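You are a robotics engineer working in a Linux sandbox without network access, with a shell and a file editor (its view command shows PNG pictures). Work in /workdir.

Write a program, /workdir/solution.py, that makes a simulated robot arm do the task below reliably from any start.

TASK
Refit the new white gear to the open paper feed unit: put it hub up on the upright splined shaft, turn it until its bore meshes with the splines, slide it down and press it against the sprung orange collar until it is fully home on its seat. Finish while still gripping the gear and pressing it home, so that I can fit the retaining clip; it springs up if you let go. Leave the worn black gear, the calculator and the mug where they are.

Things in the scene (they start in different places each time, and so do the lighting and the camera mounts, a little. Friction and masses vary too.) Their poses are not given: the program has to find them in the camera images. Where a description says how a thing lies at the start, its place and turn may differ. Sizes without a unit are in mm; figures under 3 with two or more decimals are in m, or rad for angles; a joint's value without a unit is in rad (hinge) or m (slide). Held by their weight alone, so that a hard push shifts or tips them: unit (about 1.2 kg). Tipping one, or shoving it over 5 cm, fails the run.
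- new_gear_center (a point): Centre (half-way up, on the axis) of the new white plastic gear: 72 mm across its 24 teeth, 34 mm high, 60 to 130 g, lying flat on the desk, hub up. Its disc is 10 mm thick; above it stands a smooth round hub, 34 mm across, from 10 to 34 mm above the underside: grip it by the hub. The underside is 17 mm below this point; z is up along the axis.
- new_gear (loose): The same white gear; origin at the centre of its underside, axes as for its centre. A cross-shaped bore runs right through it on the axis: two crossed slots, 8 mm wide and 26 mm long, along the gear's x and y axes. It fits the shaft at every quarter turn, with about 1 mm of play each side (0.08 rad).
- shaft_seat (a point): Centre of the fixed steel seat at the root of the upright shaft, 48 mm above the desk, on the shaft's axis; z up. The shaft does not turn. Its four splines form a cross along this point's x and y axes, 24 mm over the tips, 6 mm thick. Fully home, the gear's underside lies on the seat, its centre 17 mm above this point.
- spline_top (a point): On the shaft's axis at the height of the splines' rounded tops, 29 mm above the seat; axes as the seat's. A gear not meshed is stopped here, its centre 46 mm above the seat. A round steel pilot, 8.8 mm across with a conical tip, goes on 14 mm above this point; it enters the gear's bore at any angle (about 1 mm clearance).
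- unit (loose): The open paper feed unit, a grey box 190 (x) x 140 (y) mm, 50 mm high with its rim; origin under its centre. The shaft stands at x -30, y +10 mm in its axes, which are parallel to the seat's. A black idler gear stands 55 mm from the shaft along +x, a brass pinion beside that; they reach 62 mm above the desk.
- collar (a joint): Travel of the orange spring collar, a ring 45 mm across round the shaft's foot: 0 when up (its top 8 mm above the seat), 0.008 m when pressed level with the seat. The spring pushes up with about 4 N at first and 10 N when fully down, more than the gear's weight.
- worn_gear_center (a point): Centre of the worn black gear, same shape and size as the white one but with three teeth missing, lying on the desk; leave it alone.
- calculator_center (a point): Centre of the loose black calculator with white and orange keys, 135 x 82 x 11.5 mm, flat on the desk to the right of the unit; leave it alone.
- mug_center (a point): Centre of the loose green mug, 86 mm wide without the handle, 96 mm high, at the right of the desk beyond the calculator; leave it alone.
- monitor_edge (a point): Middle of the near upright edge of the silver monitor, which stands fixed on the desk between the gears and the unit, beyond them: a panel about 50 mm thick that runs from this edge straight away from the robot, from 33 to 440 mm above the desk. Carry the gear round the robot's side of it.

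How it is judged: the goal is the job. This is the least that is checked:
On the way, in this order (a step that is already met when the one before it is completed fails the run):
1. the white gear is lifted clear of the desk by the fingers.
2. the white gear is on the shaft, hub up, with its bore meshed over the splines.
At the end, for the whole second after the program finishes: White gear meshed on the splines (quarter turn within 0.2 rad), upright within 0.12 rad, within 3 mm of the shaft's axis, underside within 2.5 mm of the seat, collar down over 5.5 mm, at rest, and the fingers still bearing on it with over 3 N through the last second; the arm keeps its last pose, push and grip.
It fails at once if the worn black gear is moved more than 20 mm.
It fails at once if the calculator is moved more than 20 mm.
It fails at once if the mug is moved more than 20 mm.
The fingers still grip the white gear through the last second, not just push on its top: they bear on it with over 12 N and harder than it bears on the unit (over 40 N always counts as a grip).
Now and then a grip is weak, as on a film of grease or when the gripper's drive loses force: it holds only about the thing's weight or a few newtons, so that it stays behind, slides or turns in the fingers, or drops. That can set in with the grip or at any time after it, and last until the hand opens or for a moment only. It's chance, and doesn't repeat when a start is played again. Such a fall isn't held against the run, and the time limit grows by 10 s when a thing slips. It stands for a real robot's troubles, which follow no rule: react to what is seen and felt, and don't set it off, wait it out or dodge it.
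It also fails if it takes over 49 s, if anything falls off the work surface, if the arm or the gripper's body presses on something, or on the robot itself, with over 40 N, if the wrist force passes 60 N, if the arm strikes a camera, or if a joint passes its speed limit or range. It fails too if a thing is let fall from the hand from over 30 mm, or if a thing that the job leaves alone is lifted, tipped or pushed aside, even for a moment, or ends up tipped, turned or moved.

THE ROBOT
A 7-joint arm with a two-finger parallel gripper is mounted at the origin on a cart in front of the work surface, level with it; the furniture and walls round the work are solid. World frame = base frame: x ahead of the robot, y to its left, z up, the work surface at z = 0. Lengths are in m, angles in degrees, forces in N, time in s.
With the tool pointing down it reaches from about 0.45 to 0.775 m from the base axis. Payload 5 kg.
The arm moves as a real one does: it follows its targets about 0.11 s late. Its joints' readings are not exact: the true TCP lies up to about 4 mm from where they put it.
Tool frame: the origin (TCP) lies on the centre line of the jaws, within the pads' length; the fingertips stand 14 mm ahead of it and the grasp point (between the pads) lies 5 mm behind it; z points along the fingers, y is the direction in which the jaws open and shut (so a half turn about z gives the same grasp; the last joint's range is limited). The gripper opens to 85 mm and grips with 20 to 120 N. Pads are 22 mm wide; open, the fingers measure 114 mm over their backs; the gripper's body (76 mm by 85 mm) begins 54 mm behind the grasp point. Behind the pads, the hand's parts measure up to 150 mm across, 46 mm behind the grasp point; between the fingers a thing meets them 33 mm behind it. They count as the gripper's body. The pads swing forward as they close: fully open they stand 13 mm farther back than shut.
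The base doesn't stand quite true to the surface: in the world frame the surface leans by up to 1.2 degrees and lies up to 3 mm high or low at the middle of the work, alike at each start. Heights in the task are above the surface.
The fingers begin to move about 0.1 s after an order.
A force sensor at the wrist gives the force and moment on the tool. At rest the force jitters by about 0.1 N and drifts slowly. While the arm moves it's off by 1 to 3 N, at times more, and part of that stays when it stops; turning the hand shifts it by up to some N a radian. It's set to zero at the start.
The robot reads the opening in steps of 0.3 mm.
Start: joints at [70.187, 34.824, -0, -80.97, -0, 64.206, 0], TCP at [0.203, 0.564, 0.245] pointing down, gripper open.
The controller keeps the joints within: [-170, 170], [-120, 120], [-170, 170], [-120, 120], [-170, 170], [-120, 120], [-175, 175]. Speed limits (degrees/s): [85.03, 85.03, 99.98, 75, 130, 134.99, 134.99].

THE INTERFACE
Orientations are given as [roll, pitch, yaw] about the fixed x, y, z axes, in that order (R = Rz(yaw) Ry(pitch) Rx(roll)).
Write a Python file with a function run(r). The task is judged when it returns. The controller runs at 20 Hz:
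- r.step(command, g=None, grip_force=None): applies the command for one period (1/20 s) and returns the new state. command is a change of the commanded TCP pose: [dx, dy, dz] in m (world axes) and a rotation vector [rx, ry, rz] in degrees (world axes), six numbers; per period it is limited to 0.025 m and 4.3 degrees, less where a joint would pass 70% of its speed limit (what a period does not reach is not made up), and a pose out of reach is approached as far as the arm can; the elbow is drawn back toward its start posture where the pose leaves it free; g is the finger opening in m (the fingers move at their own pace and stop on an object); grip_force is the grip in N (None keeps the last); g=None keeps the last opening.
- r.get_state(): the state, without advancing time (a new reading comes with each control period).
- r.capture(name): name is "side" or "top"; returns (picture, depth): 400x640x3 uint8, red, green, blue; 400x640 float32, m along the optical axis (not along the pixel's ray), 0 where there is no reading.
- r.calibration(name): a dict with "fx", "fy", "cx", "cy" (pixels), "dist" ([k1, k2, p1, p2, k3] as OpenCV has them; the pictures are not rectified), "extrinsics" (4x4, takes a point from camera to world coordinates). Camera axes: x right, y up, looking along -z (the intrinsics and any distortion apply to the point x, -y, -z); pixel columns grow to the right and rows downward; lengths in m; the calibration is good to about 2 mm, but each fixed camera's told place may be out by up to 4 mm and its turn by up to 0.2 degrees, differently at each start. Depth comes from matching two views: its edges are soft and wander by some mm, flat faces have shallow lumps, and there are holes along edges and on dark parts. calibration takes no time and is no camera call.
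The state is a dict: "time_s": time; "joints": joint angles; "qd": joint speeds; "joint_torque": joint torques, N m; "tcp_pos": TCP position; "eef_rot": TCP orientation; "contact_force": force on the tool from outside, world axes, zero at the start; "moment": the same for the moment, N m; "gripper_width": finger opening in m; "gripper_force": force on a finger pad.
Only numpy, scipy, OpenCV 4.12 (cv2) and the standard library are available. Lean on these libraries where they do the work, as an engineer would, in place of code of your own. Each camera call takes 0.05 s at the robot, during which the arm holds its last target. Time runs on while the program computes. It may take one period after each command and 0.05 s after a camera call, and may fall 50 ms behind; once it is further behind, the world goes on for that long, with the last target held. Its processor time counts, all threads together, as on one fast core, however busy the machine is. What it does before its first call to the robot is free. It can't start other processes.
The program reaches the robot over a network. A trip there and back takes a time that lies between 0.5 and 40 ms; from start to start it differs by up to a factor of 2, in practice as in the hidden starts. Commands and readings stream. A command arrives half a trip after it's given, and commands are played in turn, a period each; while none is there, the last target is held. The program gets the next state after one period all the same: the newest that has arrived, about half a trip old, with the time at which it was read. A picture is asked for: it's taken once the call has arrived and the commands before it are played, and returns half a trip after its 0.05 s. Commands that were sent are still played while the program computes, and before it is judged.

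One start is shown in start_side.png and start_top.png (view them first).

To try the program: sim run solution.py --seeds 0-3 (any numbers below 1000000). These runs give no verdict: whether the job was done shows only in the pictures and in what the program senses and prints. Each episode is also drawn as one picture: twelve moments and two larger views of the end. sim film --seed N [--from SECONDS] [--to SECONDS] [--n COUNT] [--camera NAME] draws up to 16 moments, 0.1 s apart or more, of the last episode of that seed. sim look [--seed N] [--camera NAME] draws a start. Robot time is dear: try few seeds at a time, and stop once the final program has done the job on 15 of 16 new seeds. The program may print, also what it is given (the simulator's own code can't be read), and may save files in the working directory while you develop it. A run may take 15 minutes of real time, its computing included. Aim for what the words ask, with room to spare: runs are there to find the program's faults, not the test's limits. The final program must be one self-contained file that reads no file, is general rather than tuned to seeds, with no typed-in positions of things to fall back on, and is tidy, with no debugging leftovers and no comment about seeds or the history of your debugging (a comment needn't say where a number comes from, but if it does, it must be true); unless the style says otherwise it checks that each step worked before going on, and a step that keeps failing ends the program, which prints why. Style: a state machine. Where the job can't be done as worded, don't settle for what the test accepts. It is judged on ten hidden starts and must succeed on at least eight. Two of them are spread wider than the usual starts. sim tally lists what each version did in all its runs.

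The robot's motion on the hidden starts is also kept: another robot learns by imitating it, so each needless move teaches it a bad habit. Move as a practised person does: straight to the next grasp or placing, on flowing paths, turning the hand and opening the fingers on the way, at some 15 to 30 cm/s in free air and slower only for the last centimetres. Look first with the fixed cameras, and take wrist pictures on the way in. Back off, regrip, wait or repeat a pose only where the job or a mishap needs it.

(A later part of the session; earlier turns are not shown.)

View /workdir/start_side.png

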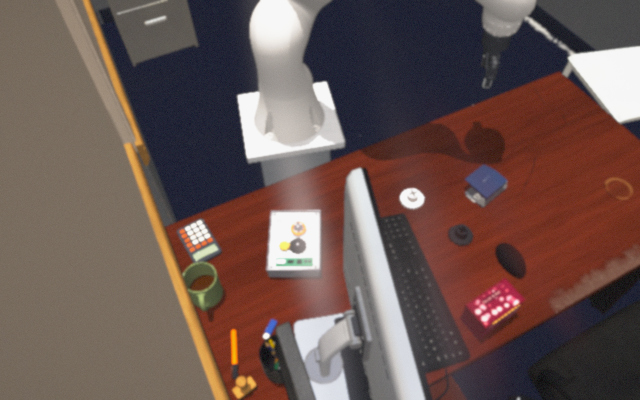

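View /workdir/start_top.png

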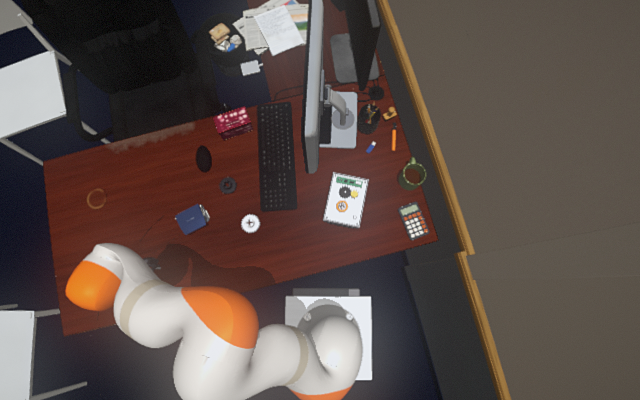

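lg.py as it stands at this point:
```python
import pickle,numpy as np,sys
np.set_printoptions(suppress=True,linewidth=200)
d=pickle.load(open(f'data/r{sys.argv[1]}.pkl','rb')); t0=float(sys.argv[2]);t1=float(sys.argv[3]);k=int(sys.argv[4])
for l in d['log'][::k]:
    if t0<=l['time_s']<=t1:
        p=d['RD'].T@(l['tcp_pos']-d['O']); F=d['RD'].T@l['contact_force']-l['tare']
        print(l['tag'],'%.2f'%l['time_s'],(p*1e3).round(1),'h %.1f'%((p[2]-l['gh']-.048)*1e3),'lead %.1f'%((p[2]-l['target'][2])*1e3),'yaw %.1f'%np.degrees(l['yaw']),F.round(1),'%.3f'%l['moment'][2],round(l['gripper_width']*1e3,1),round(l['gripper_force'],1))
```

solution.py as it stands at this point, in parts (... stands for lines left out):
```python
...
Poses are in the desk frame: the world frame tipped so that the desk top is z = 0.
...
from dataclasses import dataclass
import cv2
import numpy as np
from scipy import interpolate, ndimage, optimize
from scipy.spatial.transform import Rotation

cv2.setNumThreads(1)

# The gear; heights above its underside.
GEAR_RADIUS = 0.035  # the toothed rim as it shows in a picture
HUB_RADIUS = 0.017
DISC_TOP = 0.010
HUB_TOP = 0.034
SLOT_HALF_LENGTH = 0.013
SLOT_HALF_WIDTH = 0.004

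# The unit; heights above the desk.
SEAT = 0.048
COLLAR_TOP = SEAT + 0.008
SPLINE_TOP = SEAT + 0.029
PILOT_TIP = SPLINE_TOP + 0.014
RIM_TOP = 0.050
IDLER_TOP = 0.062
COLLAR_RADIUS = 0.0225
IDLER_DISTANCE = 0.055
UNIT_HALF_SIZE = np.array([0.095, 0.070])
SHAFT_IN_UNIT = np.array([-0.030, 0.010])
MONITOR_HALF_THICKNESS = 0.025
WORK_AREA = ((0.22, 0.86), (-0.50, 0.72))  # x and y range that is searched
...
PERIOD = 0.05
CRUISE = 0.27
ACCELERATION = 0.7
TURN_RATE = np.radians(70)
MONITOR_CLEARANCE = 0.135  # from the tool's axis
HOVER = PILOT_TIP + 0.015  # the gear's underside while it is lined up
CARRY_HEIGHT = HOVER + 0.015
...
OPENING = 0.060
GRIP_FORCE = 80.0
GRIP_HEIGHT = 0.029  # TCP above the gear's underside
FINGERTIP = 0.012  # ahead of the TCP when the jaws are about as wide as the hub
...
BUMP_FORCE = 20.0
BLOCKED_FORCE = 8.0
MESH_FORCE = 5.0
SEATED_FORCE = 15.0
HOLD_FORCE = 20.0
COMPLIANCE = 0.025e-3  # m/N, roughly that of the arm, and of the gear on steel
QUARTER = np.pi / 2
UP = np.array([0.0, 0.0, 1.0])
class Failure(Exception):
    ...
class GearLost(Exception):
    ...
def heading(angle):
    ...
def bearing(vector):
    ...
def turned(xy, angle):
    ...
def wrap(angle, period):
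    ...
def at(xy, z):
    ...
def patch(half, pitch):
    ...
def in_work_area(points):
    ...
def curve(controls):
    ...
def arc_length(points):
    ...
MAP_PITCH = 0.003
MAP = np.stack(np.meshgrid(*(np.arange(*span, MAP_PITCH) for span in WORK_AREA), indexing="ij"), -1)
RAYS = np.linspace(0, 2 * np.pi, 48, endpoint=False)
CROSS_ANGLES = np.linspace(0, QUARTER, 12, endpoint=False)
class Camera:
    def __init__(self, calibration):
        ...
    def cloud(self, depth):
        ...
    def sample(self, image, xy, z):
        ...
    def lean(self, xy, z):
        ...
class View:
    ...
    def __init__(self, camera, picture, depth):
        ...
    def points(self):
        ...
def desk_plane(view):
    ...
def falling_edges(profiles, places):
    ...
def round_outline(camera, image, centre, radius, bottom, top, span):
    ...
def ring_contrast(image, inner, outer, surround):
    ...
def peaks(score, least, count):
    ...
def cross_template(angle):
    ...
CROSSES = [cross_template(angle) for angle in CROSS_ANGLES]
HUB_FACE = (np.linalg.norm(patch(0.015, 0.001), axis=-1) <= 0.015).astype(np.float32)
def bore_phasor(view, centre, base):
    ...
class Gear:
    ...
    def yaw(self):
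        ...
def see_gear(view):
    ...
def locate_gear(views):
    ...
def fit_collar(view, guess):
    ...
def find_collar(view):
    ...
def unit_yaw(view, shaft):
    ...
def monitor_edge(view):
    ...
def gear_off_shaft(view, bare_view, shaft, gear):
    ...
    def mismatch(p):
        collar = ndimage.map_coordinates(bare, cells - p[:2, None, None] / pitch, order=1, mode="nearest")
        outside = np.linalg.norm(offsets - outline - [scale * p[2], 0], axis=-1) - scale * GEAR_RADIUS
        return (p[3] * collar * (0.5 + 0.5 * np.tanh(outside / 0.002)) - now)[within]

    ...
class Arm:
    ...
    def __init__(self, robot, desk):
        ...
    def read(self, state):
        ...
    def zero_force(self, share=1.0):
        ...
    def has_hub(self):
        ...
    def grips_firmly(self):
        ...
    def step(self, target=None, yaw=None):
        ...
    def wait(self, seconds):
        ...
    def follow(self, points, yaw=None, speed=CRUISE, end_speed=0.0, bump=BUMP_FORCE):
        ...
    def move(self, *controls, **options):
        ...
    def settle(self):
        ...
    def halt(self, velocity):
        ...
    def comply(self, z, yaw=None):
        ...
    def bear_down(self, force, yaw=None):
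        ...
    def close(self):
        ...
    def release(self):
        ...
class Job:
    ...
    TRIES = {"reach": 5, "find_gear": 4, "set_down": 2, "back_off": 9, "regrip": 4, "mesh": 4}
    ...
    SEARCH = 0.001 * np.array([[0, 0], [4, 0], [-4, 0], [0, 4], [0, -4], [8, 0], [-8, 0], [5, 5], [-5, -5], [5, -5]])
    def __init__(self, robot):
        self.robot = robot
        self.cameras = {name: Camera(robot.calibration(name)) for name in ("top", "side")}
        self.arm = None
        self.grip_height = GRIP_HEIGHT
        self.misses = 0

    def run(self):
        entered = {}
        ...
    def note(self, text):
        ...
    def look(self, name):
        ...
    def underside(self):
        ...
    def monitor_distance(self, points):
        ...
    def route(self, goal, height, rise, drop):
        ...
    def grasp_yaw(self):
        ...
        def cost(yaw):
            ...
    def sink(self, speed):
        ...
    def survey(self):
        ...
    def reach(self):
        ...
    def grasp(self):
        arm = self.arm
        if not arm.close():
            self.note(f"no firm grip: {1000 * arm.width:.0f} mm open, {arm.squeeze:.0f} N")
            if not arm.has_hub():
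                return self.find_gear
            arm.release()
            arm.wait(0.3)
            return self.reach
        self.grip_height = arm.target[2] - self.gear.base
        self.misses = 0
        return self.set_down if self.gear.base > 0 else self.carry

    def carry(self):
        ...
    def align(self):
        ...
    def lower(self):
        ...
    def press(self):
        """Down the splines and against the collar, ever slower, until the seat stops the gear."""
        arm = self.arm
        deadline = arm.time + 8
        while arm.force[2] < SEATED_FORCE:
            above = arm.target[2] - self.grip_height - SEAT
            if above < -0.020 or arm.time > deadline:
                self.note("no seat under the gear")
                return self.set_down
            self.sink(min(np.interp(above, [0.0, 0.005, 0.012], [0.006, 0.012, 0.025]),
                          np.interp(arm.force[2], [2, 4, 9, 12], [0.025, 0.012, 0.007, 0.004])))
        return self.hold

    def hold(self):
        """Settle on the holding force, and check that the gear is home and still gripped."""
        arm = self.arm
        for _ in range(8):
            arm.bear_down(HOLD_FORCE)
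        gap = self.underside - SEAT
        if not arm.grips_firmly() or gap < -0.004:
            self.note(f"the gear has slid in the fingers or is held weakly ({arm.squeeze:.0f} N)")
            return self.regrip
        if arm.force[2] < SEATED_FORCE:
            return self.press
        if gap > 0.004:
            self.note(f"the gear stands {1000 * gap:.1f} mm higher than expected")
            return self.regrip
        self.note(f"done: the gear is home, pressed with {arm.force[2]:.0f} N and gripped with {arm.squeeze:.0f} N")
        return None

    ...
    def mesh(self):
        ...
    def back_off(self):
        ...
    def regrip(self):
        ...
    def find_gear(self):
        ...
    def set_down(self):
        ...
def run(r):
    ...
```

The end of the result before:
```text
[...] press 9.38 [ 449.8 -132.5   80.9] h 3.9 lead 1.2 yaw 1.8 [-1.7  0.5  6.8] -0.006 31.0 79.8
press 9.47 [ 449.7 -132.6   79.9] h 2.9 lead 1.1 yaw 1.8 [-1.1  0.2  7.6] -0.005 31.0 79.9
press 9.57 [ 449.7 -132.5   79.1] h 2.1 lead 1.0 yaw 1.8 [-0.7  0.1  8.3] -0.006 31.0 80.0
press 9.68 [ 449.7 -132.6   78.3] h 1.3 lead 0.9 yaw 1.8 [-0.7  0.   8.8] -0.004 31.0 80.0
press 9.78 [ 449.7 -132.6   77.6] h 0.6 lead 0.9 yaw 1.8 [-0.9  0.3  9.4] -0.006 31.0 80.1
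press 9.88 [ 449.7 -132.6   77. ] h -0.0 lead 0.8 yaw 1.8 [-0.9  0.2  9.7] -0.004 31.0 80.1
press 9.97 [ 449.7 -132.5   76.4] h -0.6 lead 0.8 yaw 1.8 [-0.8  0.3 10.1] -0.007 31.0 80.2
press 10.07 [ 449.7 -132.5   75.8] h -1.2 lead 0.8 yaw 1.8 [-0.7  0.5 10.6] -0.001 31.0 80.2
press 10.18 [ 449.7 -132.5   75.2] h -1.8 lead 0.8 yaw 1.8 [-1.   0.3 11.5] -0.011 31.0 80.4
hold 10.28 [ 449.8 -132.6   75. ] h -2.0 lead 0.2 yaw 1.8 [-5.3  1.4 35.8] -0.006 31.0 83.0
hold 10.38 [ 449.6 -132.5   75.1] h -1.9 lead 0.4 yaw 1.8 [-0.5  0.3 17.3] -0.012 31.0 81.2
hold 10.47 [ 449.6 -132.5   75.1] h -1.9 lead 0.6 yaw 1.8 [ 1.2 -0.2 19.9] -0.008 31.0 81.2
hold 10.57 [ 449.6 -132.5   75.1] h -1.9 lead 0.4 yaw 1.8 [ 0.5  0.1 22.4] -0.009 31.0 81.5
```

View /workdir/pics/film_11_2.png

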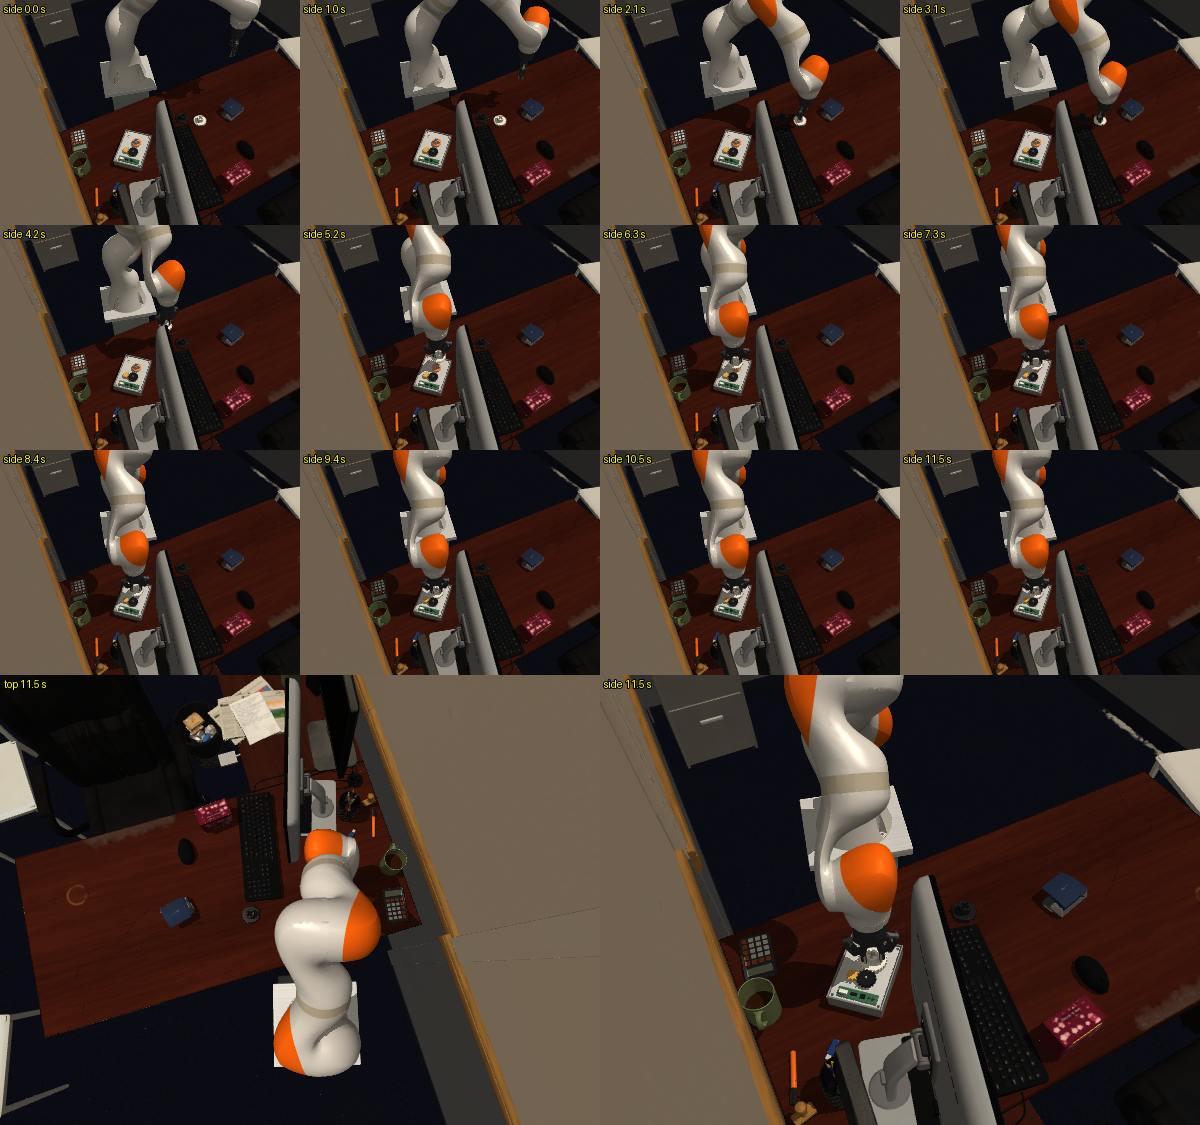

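```bash
cd /workdir; python3 - <<'E'
s=open('solution.py').read()
def rep(a,b):
    global s
    assert s.count(a)==1,a
    s=s.replace(a,b)
rep("GEAR_RADIUS = 0.035  # the toothed rim as it shows in a picture\n","GEAR_RADIUS = 0.035  # the toothed rim as it shows against the dark desk\nCOVER_RADIUS = 0.034  # and as it hides the collar, which shows between the teeth\n")
rep("- scale * GEAR_RADIUS","- scale * COVER_RADIUS")
rep('''        while arm.force[2] < SEATED_FORCE:
            above''','''        while arm.force[2] < SEATED_FORCE:
            if arm.force[2] < 2.5:
                self.last_free = self.underside
            above''')
rep("np.interp(arm.force[2], [2, 4, 9, 12], [0.025, 0.012, 0.007, 0.004])","np.interp(arm.force[2], [2, 4, 8, 10], [0.025, 0.012, 0.009, 0.004])")
rep('''        if gap > 0.004:
            self.note(f"the gear stands {1000 * gap:.1f} mm higher than expected")
''','''        if gap > 0.012 or self.last_free - self.underside < 0.0065:
            self.note("the gear stopped before the collar was fully down")
''')
rep("        self.misses = 0\n\n    def run","        self.misses = 0\n        self.last_free = SEAT  # the gear's last height before it met the collar\n\n    def run")
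rep("gap < -0.004:","gap < -0.0045:")
open('solution.py','w').write(s)
E
rm head.py tail.py; cat solution.py dev_tail.py > dev.py; sim run dev.py --seeds 4-11 | grep -v drawn
```

```text
seed 4: ran (12.08 s, 0.05 s of it while the program computed)
  peaks (forces smoothed over 0.04 s; joint_speed as a share of its limit): {'wrist_N': 25.17, 'joint_speed': 0.63}
  printed:
    10.72 s: done: the gear is home, pressed with 20 N and gripped with 81 N
    survey@0.0 reach@0.2 grasp@2.8 carry@3.2 align@6.0 lower@6.6 press@8.9 hold@10.3
    gear [0.581 0.412] shaft [ 0.49  -0.079] yaw -29 offs [[-3.8, 0.3]] end-aim [-0.6 -0.5] gap -0.2 F [ 0.6 -0.1 20.3]
    log 489_-79
seed 5: ran (11.62 s, 0.05 s of it while the program computed)
  peaks (forces smoothed over 0.04 s; joint_speed as a share of its limit): {'wrist_N': 30.2, 'joint_speed': 0.46}
  printed:
    10.27 s: done: the gear is home, pressed with 24 N and gripped with 82 N
    survey@0.0 reach@0.2 grasp@2.6 carry@3.0 align@5.2 lower@6.3 press@8.6 hold@9.9
    gear [0.359 0.241] shaft [ 0.408 -0.095] yaw -15 offs [[1.9, 1.1]] end-aim [-0.2 -0. ] gap 0.5 F [ 0.4  0.2 24. ]
    log 408_-95
seed 6: ran (11.24 s)
  peaks (forces smoothed over 0.04 s; joint_speed as a share of its limit): {'wrist_N': 27.42, 'joint_speed': 0.36}
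  printed:
     9.88 s: done: the gear is home, pressed with 22 N and gripped with 82 N
    survey@0.0 reach@0.1 grasp@2.6 carry@3.0 align@5.2 lower@5.8 press@8.1 hold@9.5
    gear [0.437 0.26 ] shaft [ 0.448 -0.073] yaw -8 offs [[0.6, 3.6]] end-aim [0.5 0. ] gap -0.0 F [ 0.5  0.7 22.2]
    log 448_-72
seed 7: ran (11.64 s, 0.05 s of it while the program computed)
  peaks (forces smoothed over 0.04 s; joint_speed as a share of its limit): {'wrist_N': 25.62, 'joint_speed': 0.57}
  printed:
    10.28 s: done: the gear is home, pressed with 21 N and gripped with 81 N
    survey@0.0 reach@0.2 grasp@2.8 carry@3.2 align@5.7 lower@6.3 press@8.6 hold@9.9
    gear [0.558 0.352] shaft [ 0.502 -0.038] yaw -19 offs [[3.0, 3.2]] end-aim [-0.2 -0. ] gap 0.0 F [ 0.4  0.2 20.7]
    log 502_-37
seed 8: ran (12.68 s, 0.05 s of it while the program computed)
  peaks (forces smoothed over 0.04 s; joint_speed as a share of its limit): {'wrist_N': 29.09, 'joint_speed': 0.44}
  printed:
     7.53 s: stopped 27.8 mm above the seat
    11.32 s: done: the gear is home, pressed with 23 N and gripped with 82 N
    survey@0.0 reach@0.2 grasp@2.5 carry@2.9 align@5.2 lower@5.8 mesh@7.5 lower@9.2 press@9.6 hold@10.9
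    gear [0.368 0.263] shaft [ 0.413 -0.107] yaw 20 offs [[-2.9, -0.5]] end-aim [-3.7  0.2] gap -0.2 F [ 0.6  0.3 23.3]
    log 412_-106
seed 9: ran (11.08 s, 0.06 s of it while the program computed)
  peaks (forces smoothed over 0.04 s; joint_speed as a share of its limit): {'wrist_N': 26.8, 'joint_speed': 0.34}
  printed:
     9.72 s: done: the gear is home, pressed with 20 N and gripped with 81 N
    survey@0.0 reach@0.2 grasp@2.5 carry@2.9 align@5.1 lower@5.7 press@8.1 hold@9.3
    gear [0.437 0.342] shaft [ 0.462 -0.019] yaw 19 offs [[2.5, 3.8]] end-aim [-0.  0.] gap 0.5 F [ 0.7  0.3 20.3]
    log 462_-18
seed 10: ran (11.39 s, 0.06 s of it while the program computed)
  peaks (forces smoothed over 0.04 s; joint_speed as a share of its limit): {'wrist_N': 28.97, 'joint_speed': 0.35}
  printed:
    10.03 s: done: the gear is home, pressed with 22 N and gripped with 81 N
    survey@0.0 reach@0.2 grasp@2.6 carry@3.0 align@5.4 lower@6.0 press@8.4 hold@9.6
    gear [0.492 0.34 ] shaft [ 0.453 -0.065] yaw -24 offs [[1.4, 4.5]] end-aim [-0.4 -0.5] gap 0.3 F [ 0.6  0.2 21.9]
    log 452_-65
seed 11: ran (11.28 s, 0.05 s of it while the program computed)
  peaks (forces smoothed over 0.04 s; joint_speed as a share of its limit): {'wrist_N': 27.65, 'joint_speed': 0.35}
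  printed:
     9.93 s: done: the gear is home, pressed with 23 N and gripped with 81 N
    survey@0.0 reach@0.2 grasp@2.3 carry@2.7 align@5.3 lower@5.9 press@8.2 hold@9.5
    gear [0.4   0.391] shaft [ 0.453 -0.084] yaw -32 offs [[0.3, 0.3]] end-aim [0.6 0.1] gap -0.1 F [ 0.2  0.2 23.3]
    log 453_-84
8 run
```

```bash
cd /workdir; python3 - <<'E'
import pickle,numpy as np
np.set_printoptions(suppress=True,linewidth=200)
for k in ('408_-95','412_-106'):
    d=pickle.load(open(f'data/r{k}.pkl','rb'))
    for l in d['log'][40:125:3]:
        p=d['RD'].T@(l['tcp_pos']-d['O'])
        print(l['tag'],'%.2f'%l['time_s'],(p*1e3).round(1),((l['target']-p)*1e3).round(1),'r %.0f'%(np.hypot(*p[:2])*1e3),l['joints'].round(1),l['eef_rot'].round(1),round(np.degrees(l['yaw']),1))
E
python3 lg.py 412_-106 6 9.8 1
```

```text
reach 2.21 [358.7 242.5  59.2] [  0.3  -0.7 -12.2] r 433 [  43.1   36.5  -11.5 -115.8   15.    29.6   14.7] [-179.8    0.7    5.9] 5.4
reach 2.36 [359.1 241.6  43.5] [ 0.1 -0.1 -7.8] r 433 [  42.2   38.6  -10.5 -115.7   15.4   27.5   14.8] [-179.8    0.7    5.4] 5.4
reach 2.51 [359.2 241.5  33.7] [-0.  -0.  -3.7] r 433 [  41.5   39.8   -9.7 -115.6   15.4   26.3   14.8] [-179.8    0.7    5.4] 5.4
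grasp 2.66 [359.2 241.4  29.5] [ 0.   0.  -0.5] r 433 [  41.2   40.4   -9.3 -115.6   15.2   25.7   14.9] [-179.8    0.7    5.4] 5.4
grasp 2.81 [359.2 241.5  29. ] [-0. -0. -0.] r 433 [  41.    40.4   -9.  -115.6   14.8   25.6   15.2] [-179.8    0.7    5.4] 5.4
grasp 2.96 [359.3 241.4  29.4] [-0.1  0.  -0.4] r 433 [  40.9   40.4   -9.  -115.5   14.8   25.7   15.2] [-179.8    0.7    5.4] 5.4
carry 3.11 [359.2 241.4  30.7] [ 0.1 -0.2  5.9] r 433 [  41.    40.2   -9.  -115.6   14.7   25.8   15.4] [-179.8    0.7    5.4] 5.3
carry 3.26 [359.2 240.6  42.6] [ 0.5 -2.4 16.4] r 432 [  41.1   38.6   -9.3 -115.8   13.9   27.2   16.1] [-179.8    0.7    5.2] 5.0
carry 3.41 [360.1 235.   69. ] [  1.6 -10.6  23.8] r 430 [  41.1   34.9  -10.2 -116.3   12.6   30.4   16.8] [-179.8    0.7    4.9] 4.6
carry 3.56 [363.  217.  101.8] [  2.6 -19.6  19.5] r 423 [  39.9   30.1  -11.4 -117.2   11.1   34.1   16.3] [-179.8    0.7    4.5] 4.0
carry 3.71 [367.4 187.5 127.1] [  3.2 -24.9  12.3] r 412 [  37.1   26.1  -12.5 -118.5    9.9   37.    14. ] [-179.8    0.7    3.8] 3.3
carry 3.86 [372.9 151.6 142.4] [  3.4 -27.2   5.6] r 402 [  33.3   23.3  -13.6 -119.6    9.3   38.6   10.3] [-179.8    0.7    3.1] 2.6
carry 4.01 [381.5 114.  149.4] [  0.4 -28.8   0.5] r 398 [  28.9   22.3  -14.7 -119.9    9.3   39.6    5.6] [-179.8    0.8    2.4] 1.8
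carry 4.16 [389.6  75.3 151.2] [ -2.  -29.4  -1.2] r 397 [  24.1   22.1  -15.7 -120.     9.5   40.     0.5] [-179.9    0.9    1.6] 1.1
carry 4.31 [395.5  36.1 151.2] [ -2.2 -29.5  -1.4] r 397 [  18.9   22.2  -16.2 -119.9    9.7   40.1   -4.7] [-179.9    1.     0.9] 0.5
carry 4.46 [401.2  -2.7 150.9] [ -2.6 -26.8  -1.7] r 401 [  13.9   22.8  -17.  -119.2   10.2   40.3  -10. ] [-179.9    1.     0.3] -0.0
carry 4.61 [406.  -36.5 150.2] [ -3.3 -21.5  -2.2] r 408 [   9.1   23.5  -16.9 -118.2   10.3   40.6  -14.2] [-179.9    1.    -0.2] -0.4
carry 4.76 [409.7 -62.4 148.7] [ -4.2 -15.   -2.9] r 414 [   5.4   24.4  -16.7 -117.2   10.3   40.8  -17.4] [-179.9    1.    -0.5] -0.6
carry 4.91 [412.2 -79.6 146.1] [-4.9 -9.9 -3.9] r 420 [   2.8   25.2  -16.3 -116.4   10.4   40.7  -19.5] [-179.9    1.    -0.6] -0.6
carry 5.06 [413.6 -89.8 141.8] [-5.6 -5.1 -5. ] r 423 [   1.    26.   -15.8 -115.9   10.5   40.4  -20.8] [-179.9    1.    -0.6] -0.6
align 5.21 [414.  -93.1 137.4] [-5.9 -2.  -2.4] r 424 [   0.1   26.6  -15.3 -115.9   10.5   39.8  -21.2] [-179.9    1.    -0.6] -0.6
align 5.36 [414.1 -93.4 136.3] [-6.  -1.7 -1.3] r 424 [  -0.5   26.7  -14.6 -115.9   10.1   39.6  -20.9] [-179.9    1.    -0.6] -0.6
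align 5.51 [413.  -93.7 136. ] [-3.4 -1.  -0.7] r 423 [  -0.8   26.6  -14.3 -116.1    9.8   39.5  -20.8] [-179.9    1.    -0.6] -0.6
align 5.66 [408.9 -94.9 135.1] [-0.8 -0.2 -0.1] r 420 [  -1.5   26.3  -13.8 -116.7    9.5   39.1  -20.8] [-179.9    1.    -0.6] -0.6
align 5.87 [408.1 -95.1 134.9] [-0.2 -0.1 -0.6] r 419 [  -1.6   26.2  -13.7 -116.8    9.4   39.   -20.8] [-179.9    1.    -0.6] -0.6
align 6.02 [407.6 -95.5 133. ] [-0.7 -0.3 -2.6] r 419 [  -1.8   26.4  -13.5 -116.9    9.4   38.6  -20.8] [-179.9    1.    -0.6] -0.6
align 6.17 [406.7 -95.9 129.2] [-0.4 -0.2 -2.8] r 418 [  -2.2   26.8  -13.2 -117.1    9.4   38.   -20.9] [-179.9    1.    -0.6] -0.6
lower 6.32 [406.3 -96.2 125.2] [-0.  -0.  -1.9] r 417 [  -2.7   27.2  -12.7 -117.3    9.3   37.4  -20.8] [-179.9    1.    -0.6] -0.6
lower 6.47 [406.3 -96.2 122.6] [-0.   0.  -1.4] r 417 [  -3.1   27.5  -12.2 -117.3    9.1   37.   -20.7] [-179.9    1.    -0.6] -0.6
reach 2.21 [367.8 264.   53. ] [  0.3  -0.3 -10.5] r 453 [  37.2   38.1   -2.3 -112.3    3.9   30.3  -36.8] [-179.2    0.3   68.8] 68.8
reach 2.36 [368.1 263.5  39.6] [ 0.1 -0.  -6.6] r 453 [  36.9   39.8   -2.1 -112.2    3.8   28.7  -36.9] [-179.2    0.3   68.8] 68.8
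reach 2.51 [368.1 263.4  31.6] [ 0.1  0.1 -2.6] r 453 [  36.8   40.8   -1.9 -112.2    3.8   27.7  -36.9] [-179.2    0.3   68.8] 68.8
grasp 2.66 [368.1 263.4  29.1] [ 0.1  0.1 -0.1] r 453 [  36.7   41.2   -1.9 -112.1    3.8   27.4  -36.8] [-179.2    0.3   68.8] 68.8
grasp 2.81 [368.2 263.5  29. ] [-0.  0. -0.] r 453 [  36.7   41.2   -1.9 -112.1    3.7   27.4  -36.8] [-179.2    0.3   68.8] 68.8
carry 2.96 [368.2 263.5  29.4] [-0.  0.  1.] r 453 [  36.7   41.1   -1.9 -112.1    3.7   27.5  -36.8] [-179.2    0.3   68.8] 68.7
carry 3.11 [368.1 263.3  33. ] [ 0.2 -0.4  9.6] r 453 [  36.8   40.7   -2.  -112.2    3.9   27.9  -36.4] [-179.2    0.3   68.3] 67.1
carry 3.26 [368.3 261.4  50.1] [ 0.7 -4.7 19.8] r 452 [  37.1   38.4   -2.6 -112.5    4.3   29.9  -34.8] [-179.2    0.3   66.1] 63.6
carry 3.41 [369.8 251.3  80.3] [  1.7 -14.9  22.9] r 447 [  37.    34.3   -3.9 -113.2    4.8   33.3  -32.5] [-179.3    0.4   62.2] 58.5
carry 3.56 [372.9 227.4 110.9] [  2.4 -22.4  16.5] r 437 [  35.6   29.7   -5.7 -114.6    5.4   36.6  -30.3] [-179.3    0.4   56.6] 51.9
carry 3.71 [376.9 194.3 132. ] [  2.8 -26.1   9.9] r 424 [  33.3   26.1   -7.7 -116.2    6.1   38.7  -28.2] [-179.4    0.5   49.8] 44.4
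carry 3.86 [381.4 156.7 144.1] [  3.  -27.5   4.4] r 412 [  30.5   23.7  -10.1 -117.7    6.8   39.8  -26.1] [-179.4    0.6   42.1] 36.4
carry 4.01 [386.1 117.4 149.1] [  3.1 -27.9   0.9] r 404 [  27.3   22.5  -12.5 -118.9    7.8   40.1  -24.3] [-179.5    0.7   34. ] 28.2
carry 4.16 [390.9  77.8 149.9] [  3.1 -27.9   0.1] r 399 [  23.9   22.1  -15.  -119.7    9.    40.1  -23. ] [-179.6    0.7   25.9] 20.5
carry 4.31 [395.6  38.2 149.9] [  3.1 -28.   -0.1] r 397 [  20.2   22.2  -17.3 -119.8   10.2   40.1  -22.2] [-179.7    0.8   18.4] 13.6
carry 4.46 [400.4  -1.3 149.7] [  3.  -26.9  -0.3] r 400 [  16.1   22.8  -19.2 -119.4   11.4   40.4  -22.3] [-179.8    0.8   11.8] 7.9
carry 4.61 [404.8 -37.9 149.1] [  2.4 -22.   -0.7] r 407 [  12.1   23.6  -20.5 -118.4   12.3   40.8  -23. ] [-179.9    0.8    6.6] 3.7
carry 4.76 [408.2 -67.2 147.8] [  1.8 -15.7  -1.4] r 414 [   8.5   24.6  -21.1 -117.3   13.    41.1  -23.8] [-179.9    0.8    3. ] 1.4
carry 4.91 [410.7 -87.3 145.6] [ 1.1 -9.9 -2.2] r 420 [   6.    25.5  -21.4 -116.4   13.6   41.2  -25.1] [-179.9    0.8    1.2] 0.9
carry 5.06 [ 412.1 -100.   142. ] [ 0.6 -5.3 -3.4] r 424 [   3.8   26.3  -20.8 -115.8   13.6   41.   -26.4] [-179.9    0.8    0.9] 0.9
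carry 5.21 [ 412.7 -105.8  137.3] [ 0.1 -0.8 -2.3] r 426 [   2.5   27.   -20.1 -115.6   13.6   40.4  -27.1] [-179.9    0.8    0.9] 0.9
align 5.42 [ 412.8 -106.6  135. ] [ 0.3  0.1 -0.7] r 426 [   2.2   27.3  -19.9 -115.7   13.7   40.1  -27.3] [-179.9    0.8    0.9] 0.9
align 5.58 [ 413.8 -106.5  133.1] [ 1.   0.2 -2.6] r 427 [   1.9   27.6  -19.6 -115.6   13.7   39.9  -27.2] [-179.9    0.8    0.9] 0.9
align 5.72 [ 415.  -106.3  129.3] [ 0.6  0.2 -2.8] r 428 [   1.6   28.1  -19.1 -115.5   13.7   39.4  -27.1] [-179.9    0.8    0.9] 0.9
lower 5.88 [ 415.7 -106.2  125.3] [ 0.1  0.1 -2. ] r 429 [   1.1   28.5  -18.4 -115.5   13.6   38.9  -27. ] [-179.9    0.8    0.9] 0.9
lower 6.03 [ 415.8 -106.1  122.7] [ 0.   0.  -1.5] r 429 [   0.6   28.8  -17.9 -115.5   13.5   38.5  -26.8] [-179.9    0.8    0.9] 0.9
lower 6.17 [ 415.8 -106.1  120.6] [ 0.   0.  -1.5] r 429 [   0.1   29.   -17.2 -115.5   13.2   38.1  -26.6] [-179.9    0.8    0.9] 0.9
lower 6.33 [ 415.8 -106.1  118.5] [ 0.   0.  -1.5] r 429 [  -0.2   29.2  -17.  -115.6   13.1   37.8  -26.5] [-179.9    0.8    0.9] 0.9
lower 6.47 [ 415.7 -106.   116.4] [ 0.1 -0.  -1.5] r 429 [  -0.7   29.4  -16.4 -115.6   12.9   37.5  -26.3] [-179.9    0.8    0.9] 0.9
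lower 6.03 [ 415.8 -106.1  122.7] h 45.7 lead 1.5 yaw 0.9 [ 0.1 -0.4  0.4] -0.022 31.6 79.3
lower 6.08 [ 415.8 -106.1  122. ] h 45.0 lead 1.5 yaw 0.9 [-0.1 -0.4  0.3] -0.025 31.6 79.3
lower 6.12 [ 415.8 -106.1  121.3] h 44.3 lead 1.5 yaw 0.9 [ 0.1 -0.3  0.6] -0.022 31.6 79.3
lower 6.17 [ 415.8 -106.1  120.6] h 43.6 lead 1.5 yaw 0.9 [ 0.3 -0.   0.6] -0.024 31.6 79.3
lower 6.22 [ 415.8 -106.1  119.9] h 42.9 lead 1.5 yaw 0.9 [ 0.1 -0.1  0.6] -0.019 31.6 79.3
lower 6.28 [ 415.8 -106.2  119.2] h 42.2 lead 1.5 yaw 0.9 [ 0.1 -0.1  0.4] -0.021 31.6 79.3
lower 6.33 [ 415.8 -106.1  118.5] h 41.5 lead 1.5 yaw 0.9 [0.3 0.4 0.6] -0.028 31.6 79.3
lower 6.38 [ 415.8 -106.1  117.8] h 40.8 lead 1.5 yaw 0.9 [-0.   0.5  0.7] -0.030 31.6 79.3
lower 6.42 [ 415.8 -106.1  117.1] h 40.1 lead 1.5 yaw 0.9 [-0.3  0.9  1.3] -0.028 31.6 79.3
lower 6.47 [ 415.7 -106.   116.4] h 39.4 lead 1.5 yaw 0.9 [-0.7  1.4  2. ] -0.037 31.6 79.4
lower 6.53 [ 415.7 -106.   115.7] h 38.7 lead 1.5 yaw 0.9 [-1.1  2.2  2.5] -0.042 31.6 79.5
lower 6.58 [ 415.6 -106.   114.9] h 37.9 lead 1.4 yaw 0.9 [-1.4  3.2  3.3] -0.045 31.6 79.6
lower 6.62 [ 415.6 -105.8  114.2] h 37.2 lead 1.4 yaw 0.9 [-1.6  3.5  1.6] -0.046 31.6 79.4
lower 6.67 [ 415.5 -105.8  113.5] h 36.5 lead 1.3 yaw 0.9 [-1.8  3.2  1.4] -0.048 31.6 79.4
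lower 6.72 [ 415.5 -105.7  112.8] h 35.8 lead 1.3 yaw 0.9 [-1.6  3.2  1.5] -0.048 31.6 79.4
lower 6.78 [ 415.4 -105.5  112.2] h 35.2 lead 1.2 yaw 0.9 [-1.6  3.   1.6] -0.039 31.6 79.4
lower 6.83 [ 415.3 -105.4  111.5] h 34.5 lead 1.2 yaw 0.9 [-1.5  2.8  1.2] -0.045 31.6 79.4
lower 6.88 [ 415.3 -105.3  111. ] h 34.0 lead 1.1 yaw 0.9 [-1.5  2.1  1.3] -0.045 31.6 79.4
lower 6.92 [ 415.3 -105.2  110.4] h 33.4 lead 1.1 yaw 0.9 [-1.   2.2  1.3] -0.039 31.6 79.4
lower 6.97 [ 415.2 -105.1  109.9] h 32.9 lead 1.1 yaw 0.9 [-0.9  1.6  1.2] -0.038 31.6 79.4
lower 7.03 [ 415.2 -105.1  109.3] h 32.3 lead 1.0 yaw 0.9 [-0.7  1.3  1.2] -0.032 31.6 79.4
lower 7.08 [ 415.2 -105.   108.9] h 31.9 lead 1.0 yaw 0.9 [-0.5  0.8  1.2] -0.027 31.6 79.4
lower 7.12 [ 415.2 -105.   108.4] h 31.4 lead 1.0 yaw 0.9 [-0.7  0.5  1.2] -0.021 31.6 79.4
lower 7.17 [ 415.2 -105.   107.9] h 30.9 lead 0.9 yaw 0.9 [-0.6  0.3  1.6] -0.020 31.6 79.4
lower 7.22 [ 415.2 -105.   107.4] h 30.4 lead 0.9 yaw 0.9 [-0.8  0.2  1.5] -0.030 31.6 79.4
lower 7.28 [ 415.1 -105.   107. ] h 30.0 lead 0.9 yaw 0.9 [-0.5 -0.   1.3] -0.024 31.6 79.4
lower 7.33 [ 415.1 -105.   106.5] h 29.5 lead 1.0 yaw 0.9 [-0.5 -0.1  1.3] -0.027 31.6 79.4
lower 7.38 [ 415.1 -105.   106. ] h 29.0 lead 1.0 yaw 0.9 [-0.8  0.1  1.4] -0.024 31.6 79.4
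lower 7.42 [ 415.1 -105.   105.6] h 28.6 lead 1.0 yaw 0.9 [-1.1 -0.2  3.5] -0.021 31.6 79.6
lower 7.47 [ 415.2 -105.1  105.2] h 28.2 lead 1.1 yaw 0.9 [-1.7 -0.4  8.4] -0.023 31.6 80.0
lower 7.53 [ 415.2 -105.   104.8] h 27.8 lead -0.4 yaw 0.9 [-2.9 -1.7  9.4] -0.016 31.6 80.2
mesh 7.58 [ 415.  -105.1  104.7] h 27.7 lead -0.1 yaw -0.6 [-3.2 -1.8  4.5] -0.007 31.6 79.7
mesh 7.62 [ 414.9 -105.1  104.8] h 27.8 lead 0.3 yaw -1.8 [-2.7 -1.7  4.2] 0.001 31.6 79.7
mesh 7.67 [ 414.8 -105.2  104.7] h 27.7 lead 0.1 yaw -3.0 [-2.8 -1.5  5.2] 0.005 31.6 79.8
mesh 7.72 [ 414.7 -105.2  104.7] h 27.7 lead 0.1 yaw -4.5 [-2.9 -1.6  4.4] 0.006 31.6 79.8
mesh 7.78 [ 414.6 -105.3  104.6] h 27.6 lead 0.1 yaw -5.7 [-2.5 -1.1  4.6] 0.017 31.6 79.7
mesh 7.83 [ 414.5 -105.4  104.6] h 27.6 lead 0.1 yaw -7.1 [-2.9 -1.3  5.2] 0.009 31.6 79.7
mesh 7.88 [ 414.4 -105.4  104.5] h 27.5 lead 0.1 yaw -8.6 [-3.1 -1.6  5.2] 0.021 31.6 79.8
mesh 7.92 [ 414.3 -105.5  104.5] h 27.5 lead 0.1 yaw -10.1 [-3.2 -2.4  5.1] 0.024 31.6 79.8
mesh 7.97 [ 414.1 -105.5  104.4] h 27.4 lead 0.1 yaw -11.6 [-3.6 -1.8  5.8] 0.030 31.6 79.8
mesh 8.03 [ 414.  -105.6  104.4] h 27.4 lead 0.1 yaw -13.1 [-3.8 -1.2  6.1] 0.030 31.6 79.9
mesh 8.07 [ 413.8 -105.6  104.3] h 27.3 lead 0.0 yaw -14.1 [-3.9 -1.2  6.5] 0.035 31.6 80.0
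mesh 8.12 [ 413.7 -105.7  104.3] h 27.3 lead 0.1 yaw -12.6 [-4.3 -0.8  7.6] 0.041 31.6 80.1
mesh 8.18 [ 413.6 -105.7  104.3] h 27.3 lead 0.0 yaw -11.1 [-3.3 -0.5  8.1] 0.028 31.6 80.1
mesh 8.22 [ 413.5 -105.7  104.3] h 27.3 lead 0.0 yaw -9.6 [-2.5  0.1  7.2] 0.005 31.6 80.0
mesh 8.28 [ 413.3 -105.7  104.3] h 27.3 lead 0.0 yaw -8.1 [-1.7  0.9  4.7] -0.003 31.6 79.8
mesh 8.32 [ 413.2 -105.7  104.2] h 27.2 lead 0.1 yaw -6.7 [-1.   0.7  3.6] -0.008 31.6 79.7
mesh 8.38 [ 413.2 -105.8  104.2] h 27.2 lead 0.1 yaw -5.8 [-1.4  0.4  2.5] -0.008 31.6 79.6
mesh 8.43 [ 413.  -105.8  104.1] h 27.1 lead 0.1 yaw -5.3 [-1.2  0.6  2. ] -0.011 31.6 79.5
mesh 8.47 [ 413.1 -105.8  104. ] h 27.0 lead 0.6 yaw -5.1 [-0.9  0.3  1.7] -0.009 31.6 79.5
mesh 8.53 [ 413.  -105.8  103.8] h 26.8 lead 0.5 yaw -5.0 [-1.7  0.   2. ] -0.001 31.6 79.5
mesh 8.57 [ 412.9 -105.7  103.5] h 26.5 lead -0.1 yaw -4.8 [-1.9 -0.4  1.6] -0.005 31.6 79.5
mesh 8.62 [ 412.9 -105.8  103.4] h 26.4 lead 0.6 yaw -4.8 [-1.8 -0.   1.8] -0.007 31.6 79.5
mesh 8.68 [ 412.9 -105.8  103.3] h 26.3 lead 0.5 yaw -4.6 [-1.6 -0.3  1.8] -0.005 31.6 79.5
mesh 8.72 [ 412.8 -105.8  102.9] h 25.9 lead 0.4 yaw -4.5 [-1.8 -0.3  1.3] -0.006 31.6 79.5
mesh 8.78 [ 412.7 -105.7  102.7] h 25.7 lead 0.5 yaw -4.5 [-1.8 -0.   2.2] -0.010 31.6 79.5
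mesh 8.82 [ 412.8 -105.8  102.5] h 25.5 lead 0.0 yaw -4.2 [-1.5 -0.2  2.7] -0.009 31.6 79.5
mesh 8.88 [ 412.7 -105.8  102.4] h 25.4 lead 0.1 yaw -3.7 [-1.1  0.   2.4] -0.015 31.6 79.5
mesh 8.93 [ 412.6 -105.8  102.4] h 25.4 lead 0.2 yaw -3.3 [-0.7  0.3  2.2] -0.016 31.6 79.5
mesh 8.97 [ 412.6 -105.8  102.3] h 25.3 lead 0.1 yaw -2.9 [-1.  -0.3  0.9] -0.007 31.6 79.4
mesh 9.03 [ 412.6 -105.8  102.2] h 25.2 lead 0.6 yaw -2.9 [-0.8 -0.2  0.8] -0.010 31.6 79.4
mesh 9.07 [ 412.6 -105.8  102. ] h 25.0 lead 0.5 yaw -2.9 [-0.9 -0.4  0.9] -0.016 31.6 79.4
mesh 9.12 [ 412.6 -105.8  101.7] h 24.7 lead 0.4 yaw -2.9 [-0.8 -0.6  0.7] -0.005 31.6 79.4
mesh 9.18 [ 412.5 -105.8  101.5] h 24.5 lead 0.5 yaw -2.9 [-1.  -0.4  0.6] -0.008 31.6 79.4
lower 9.22 [ 412.5 -105.8  101.2] h 24.2 lead 0.9 yaw -2.9 [-1.1 -0.2  0.8] -0.007 31.6 79.4
lower 9.28 [ 412.5 -105.8  100.8] h 23.8 lead 1.3 yaw -2.9 [-1.1  0.   0.9] -0.007 31.6 79.4
lower 9.32 [ 412.5 -105.8  100.2] h 23.2 lead 1.6 yaw -2.9 [-1.  -0.2  1. ] -0.015 31.6 79.4
lower 9.38 [ 412.5 -105.8   99.5] h 22.5 lead 1.9 yaw -2.9 [-1.  -0.1  1.3] -0.005 31.6 79.4
lower 9.43 [ 412.5 -105.8   98.6] h 21.6 lead 2.1 yaw -2.9 [-1.2 -0.2  0.5] -0.014 31.6 79.4
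lower 9.47 [ 412.5 -105.8   97.7] h 20.7 lead 2.4 yaw -2.9 [-1.5  0.1  0.6] -0.005 31.6 79.4
lower 9.53 [ 412.4 -105.8   96.5] h 19.5 lead 2.5 yaw -2.9 [-1.7  0.2  0.9] -0.007 31.6 79.4
lower 9.57 [ 412.4 -105.8   95.3] h 18.3 lead 2.6 yaw -2.9 [-1.2  0.1  1.1] -0.008 31.6 79.4
press 9.62 [ 412.4 -105.8   94.1] h 17.1 lead 2.6 yaw -2.9 [-0.9 -0.2  0.9] -0.012 31.6 79.4
press 9.68 [ 412.4 -105.8   92.9] h 15.9 lead 2.6 yaw -2.9 [-1.2 -0.5  0.9] -0.006 31.6 79.4
press 9.72 [ 412.3 -105.8   91.6] h 14.6 lead 2.6 yaw -2.9 [-1.1 -0.2  1.2] -0.010 31.6 79.4
press 9.78 [ 412.3 -105.9   90.4] h 13.4 lead 2.6 yaw -2.9 [-0.7 -0.1  0.9] -0.014 31.6 79.4
```

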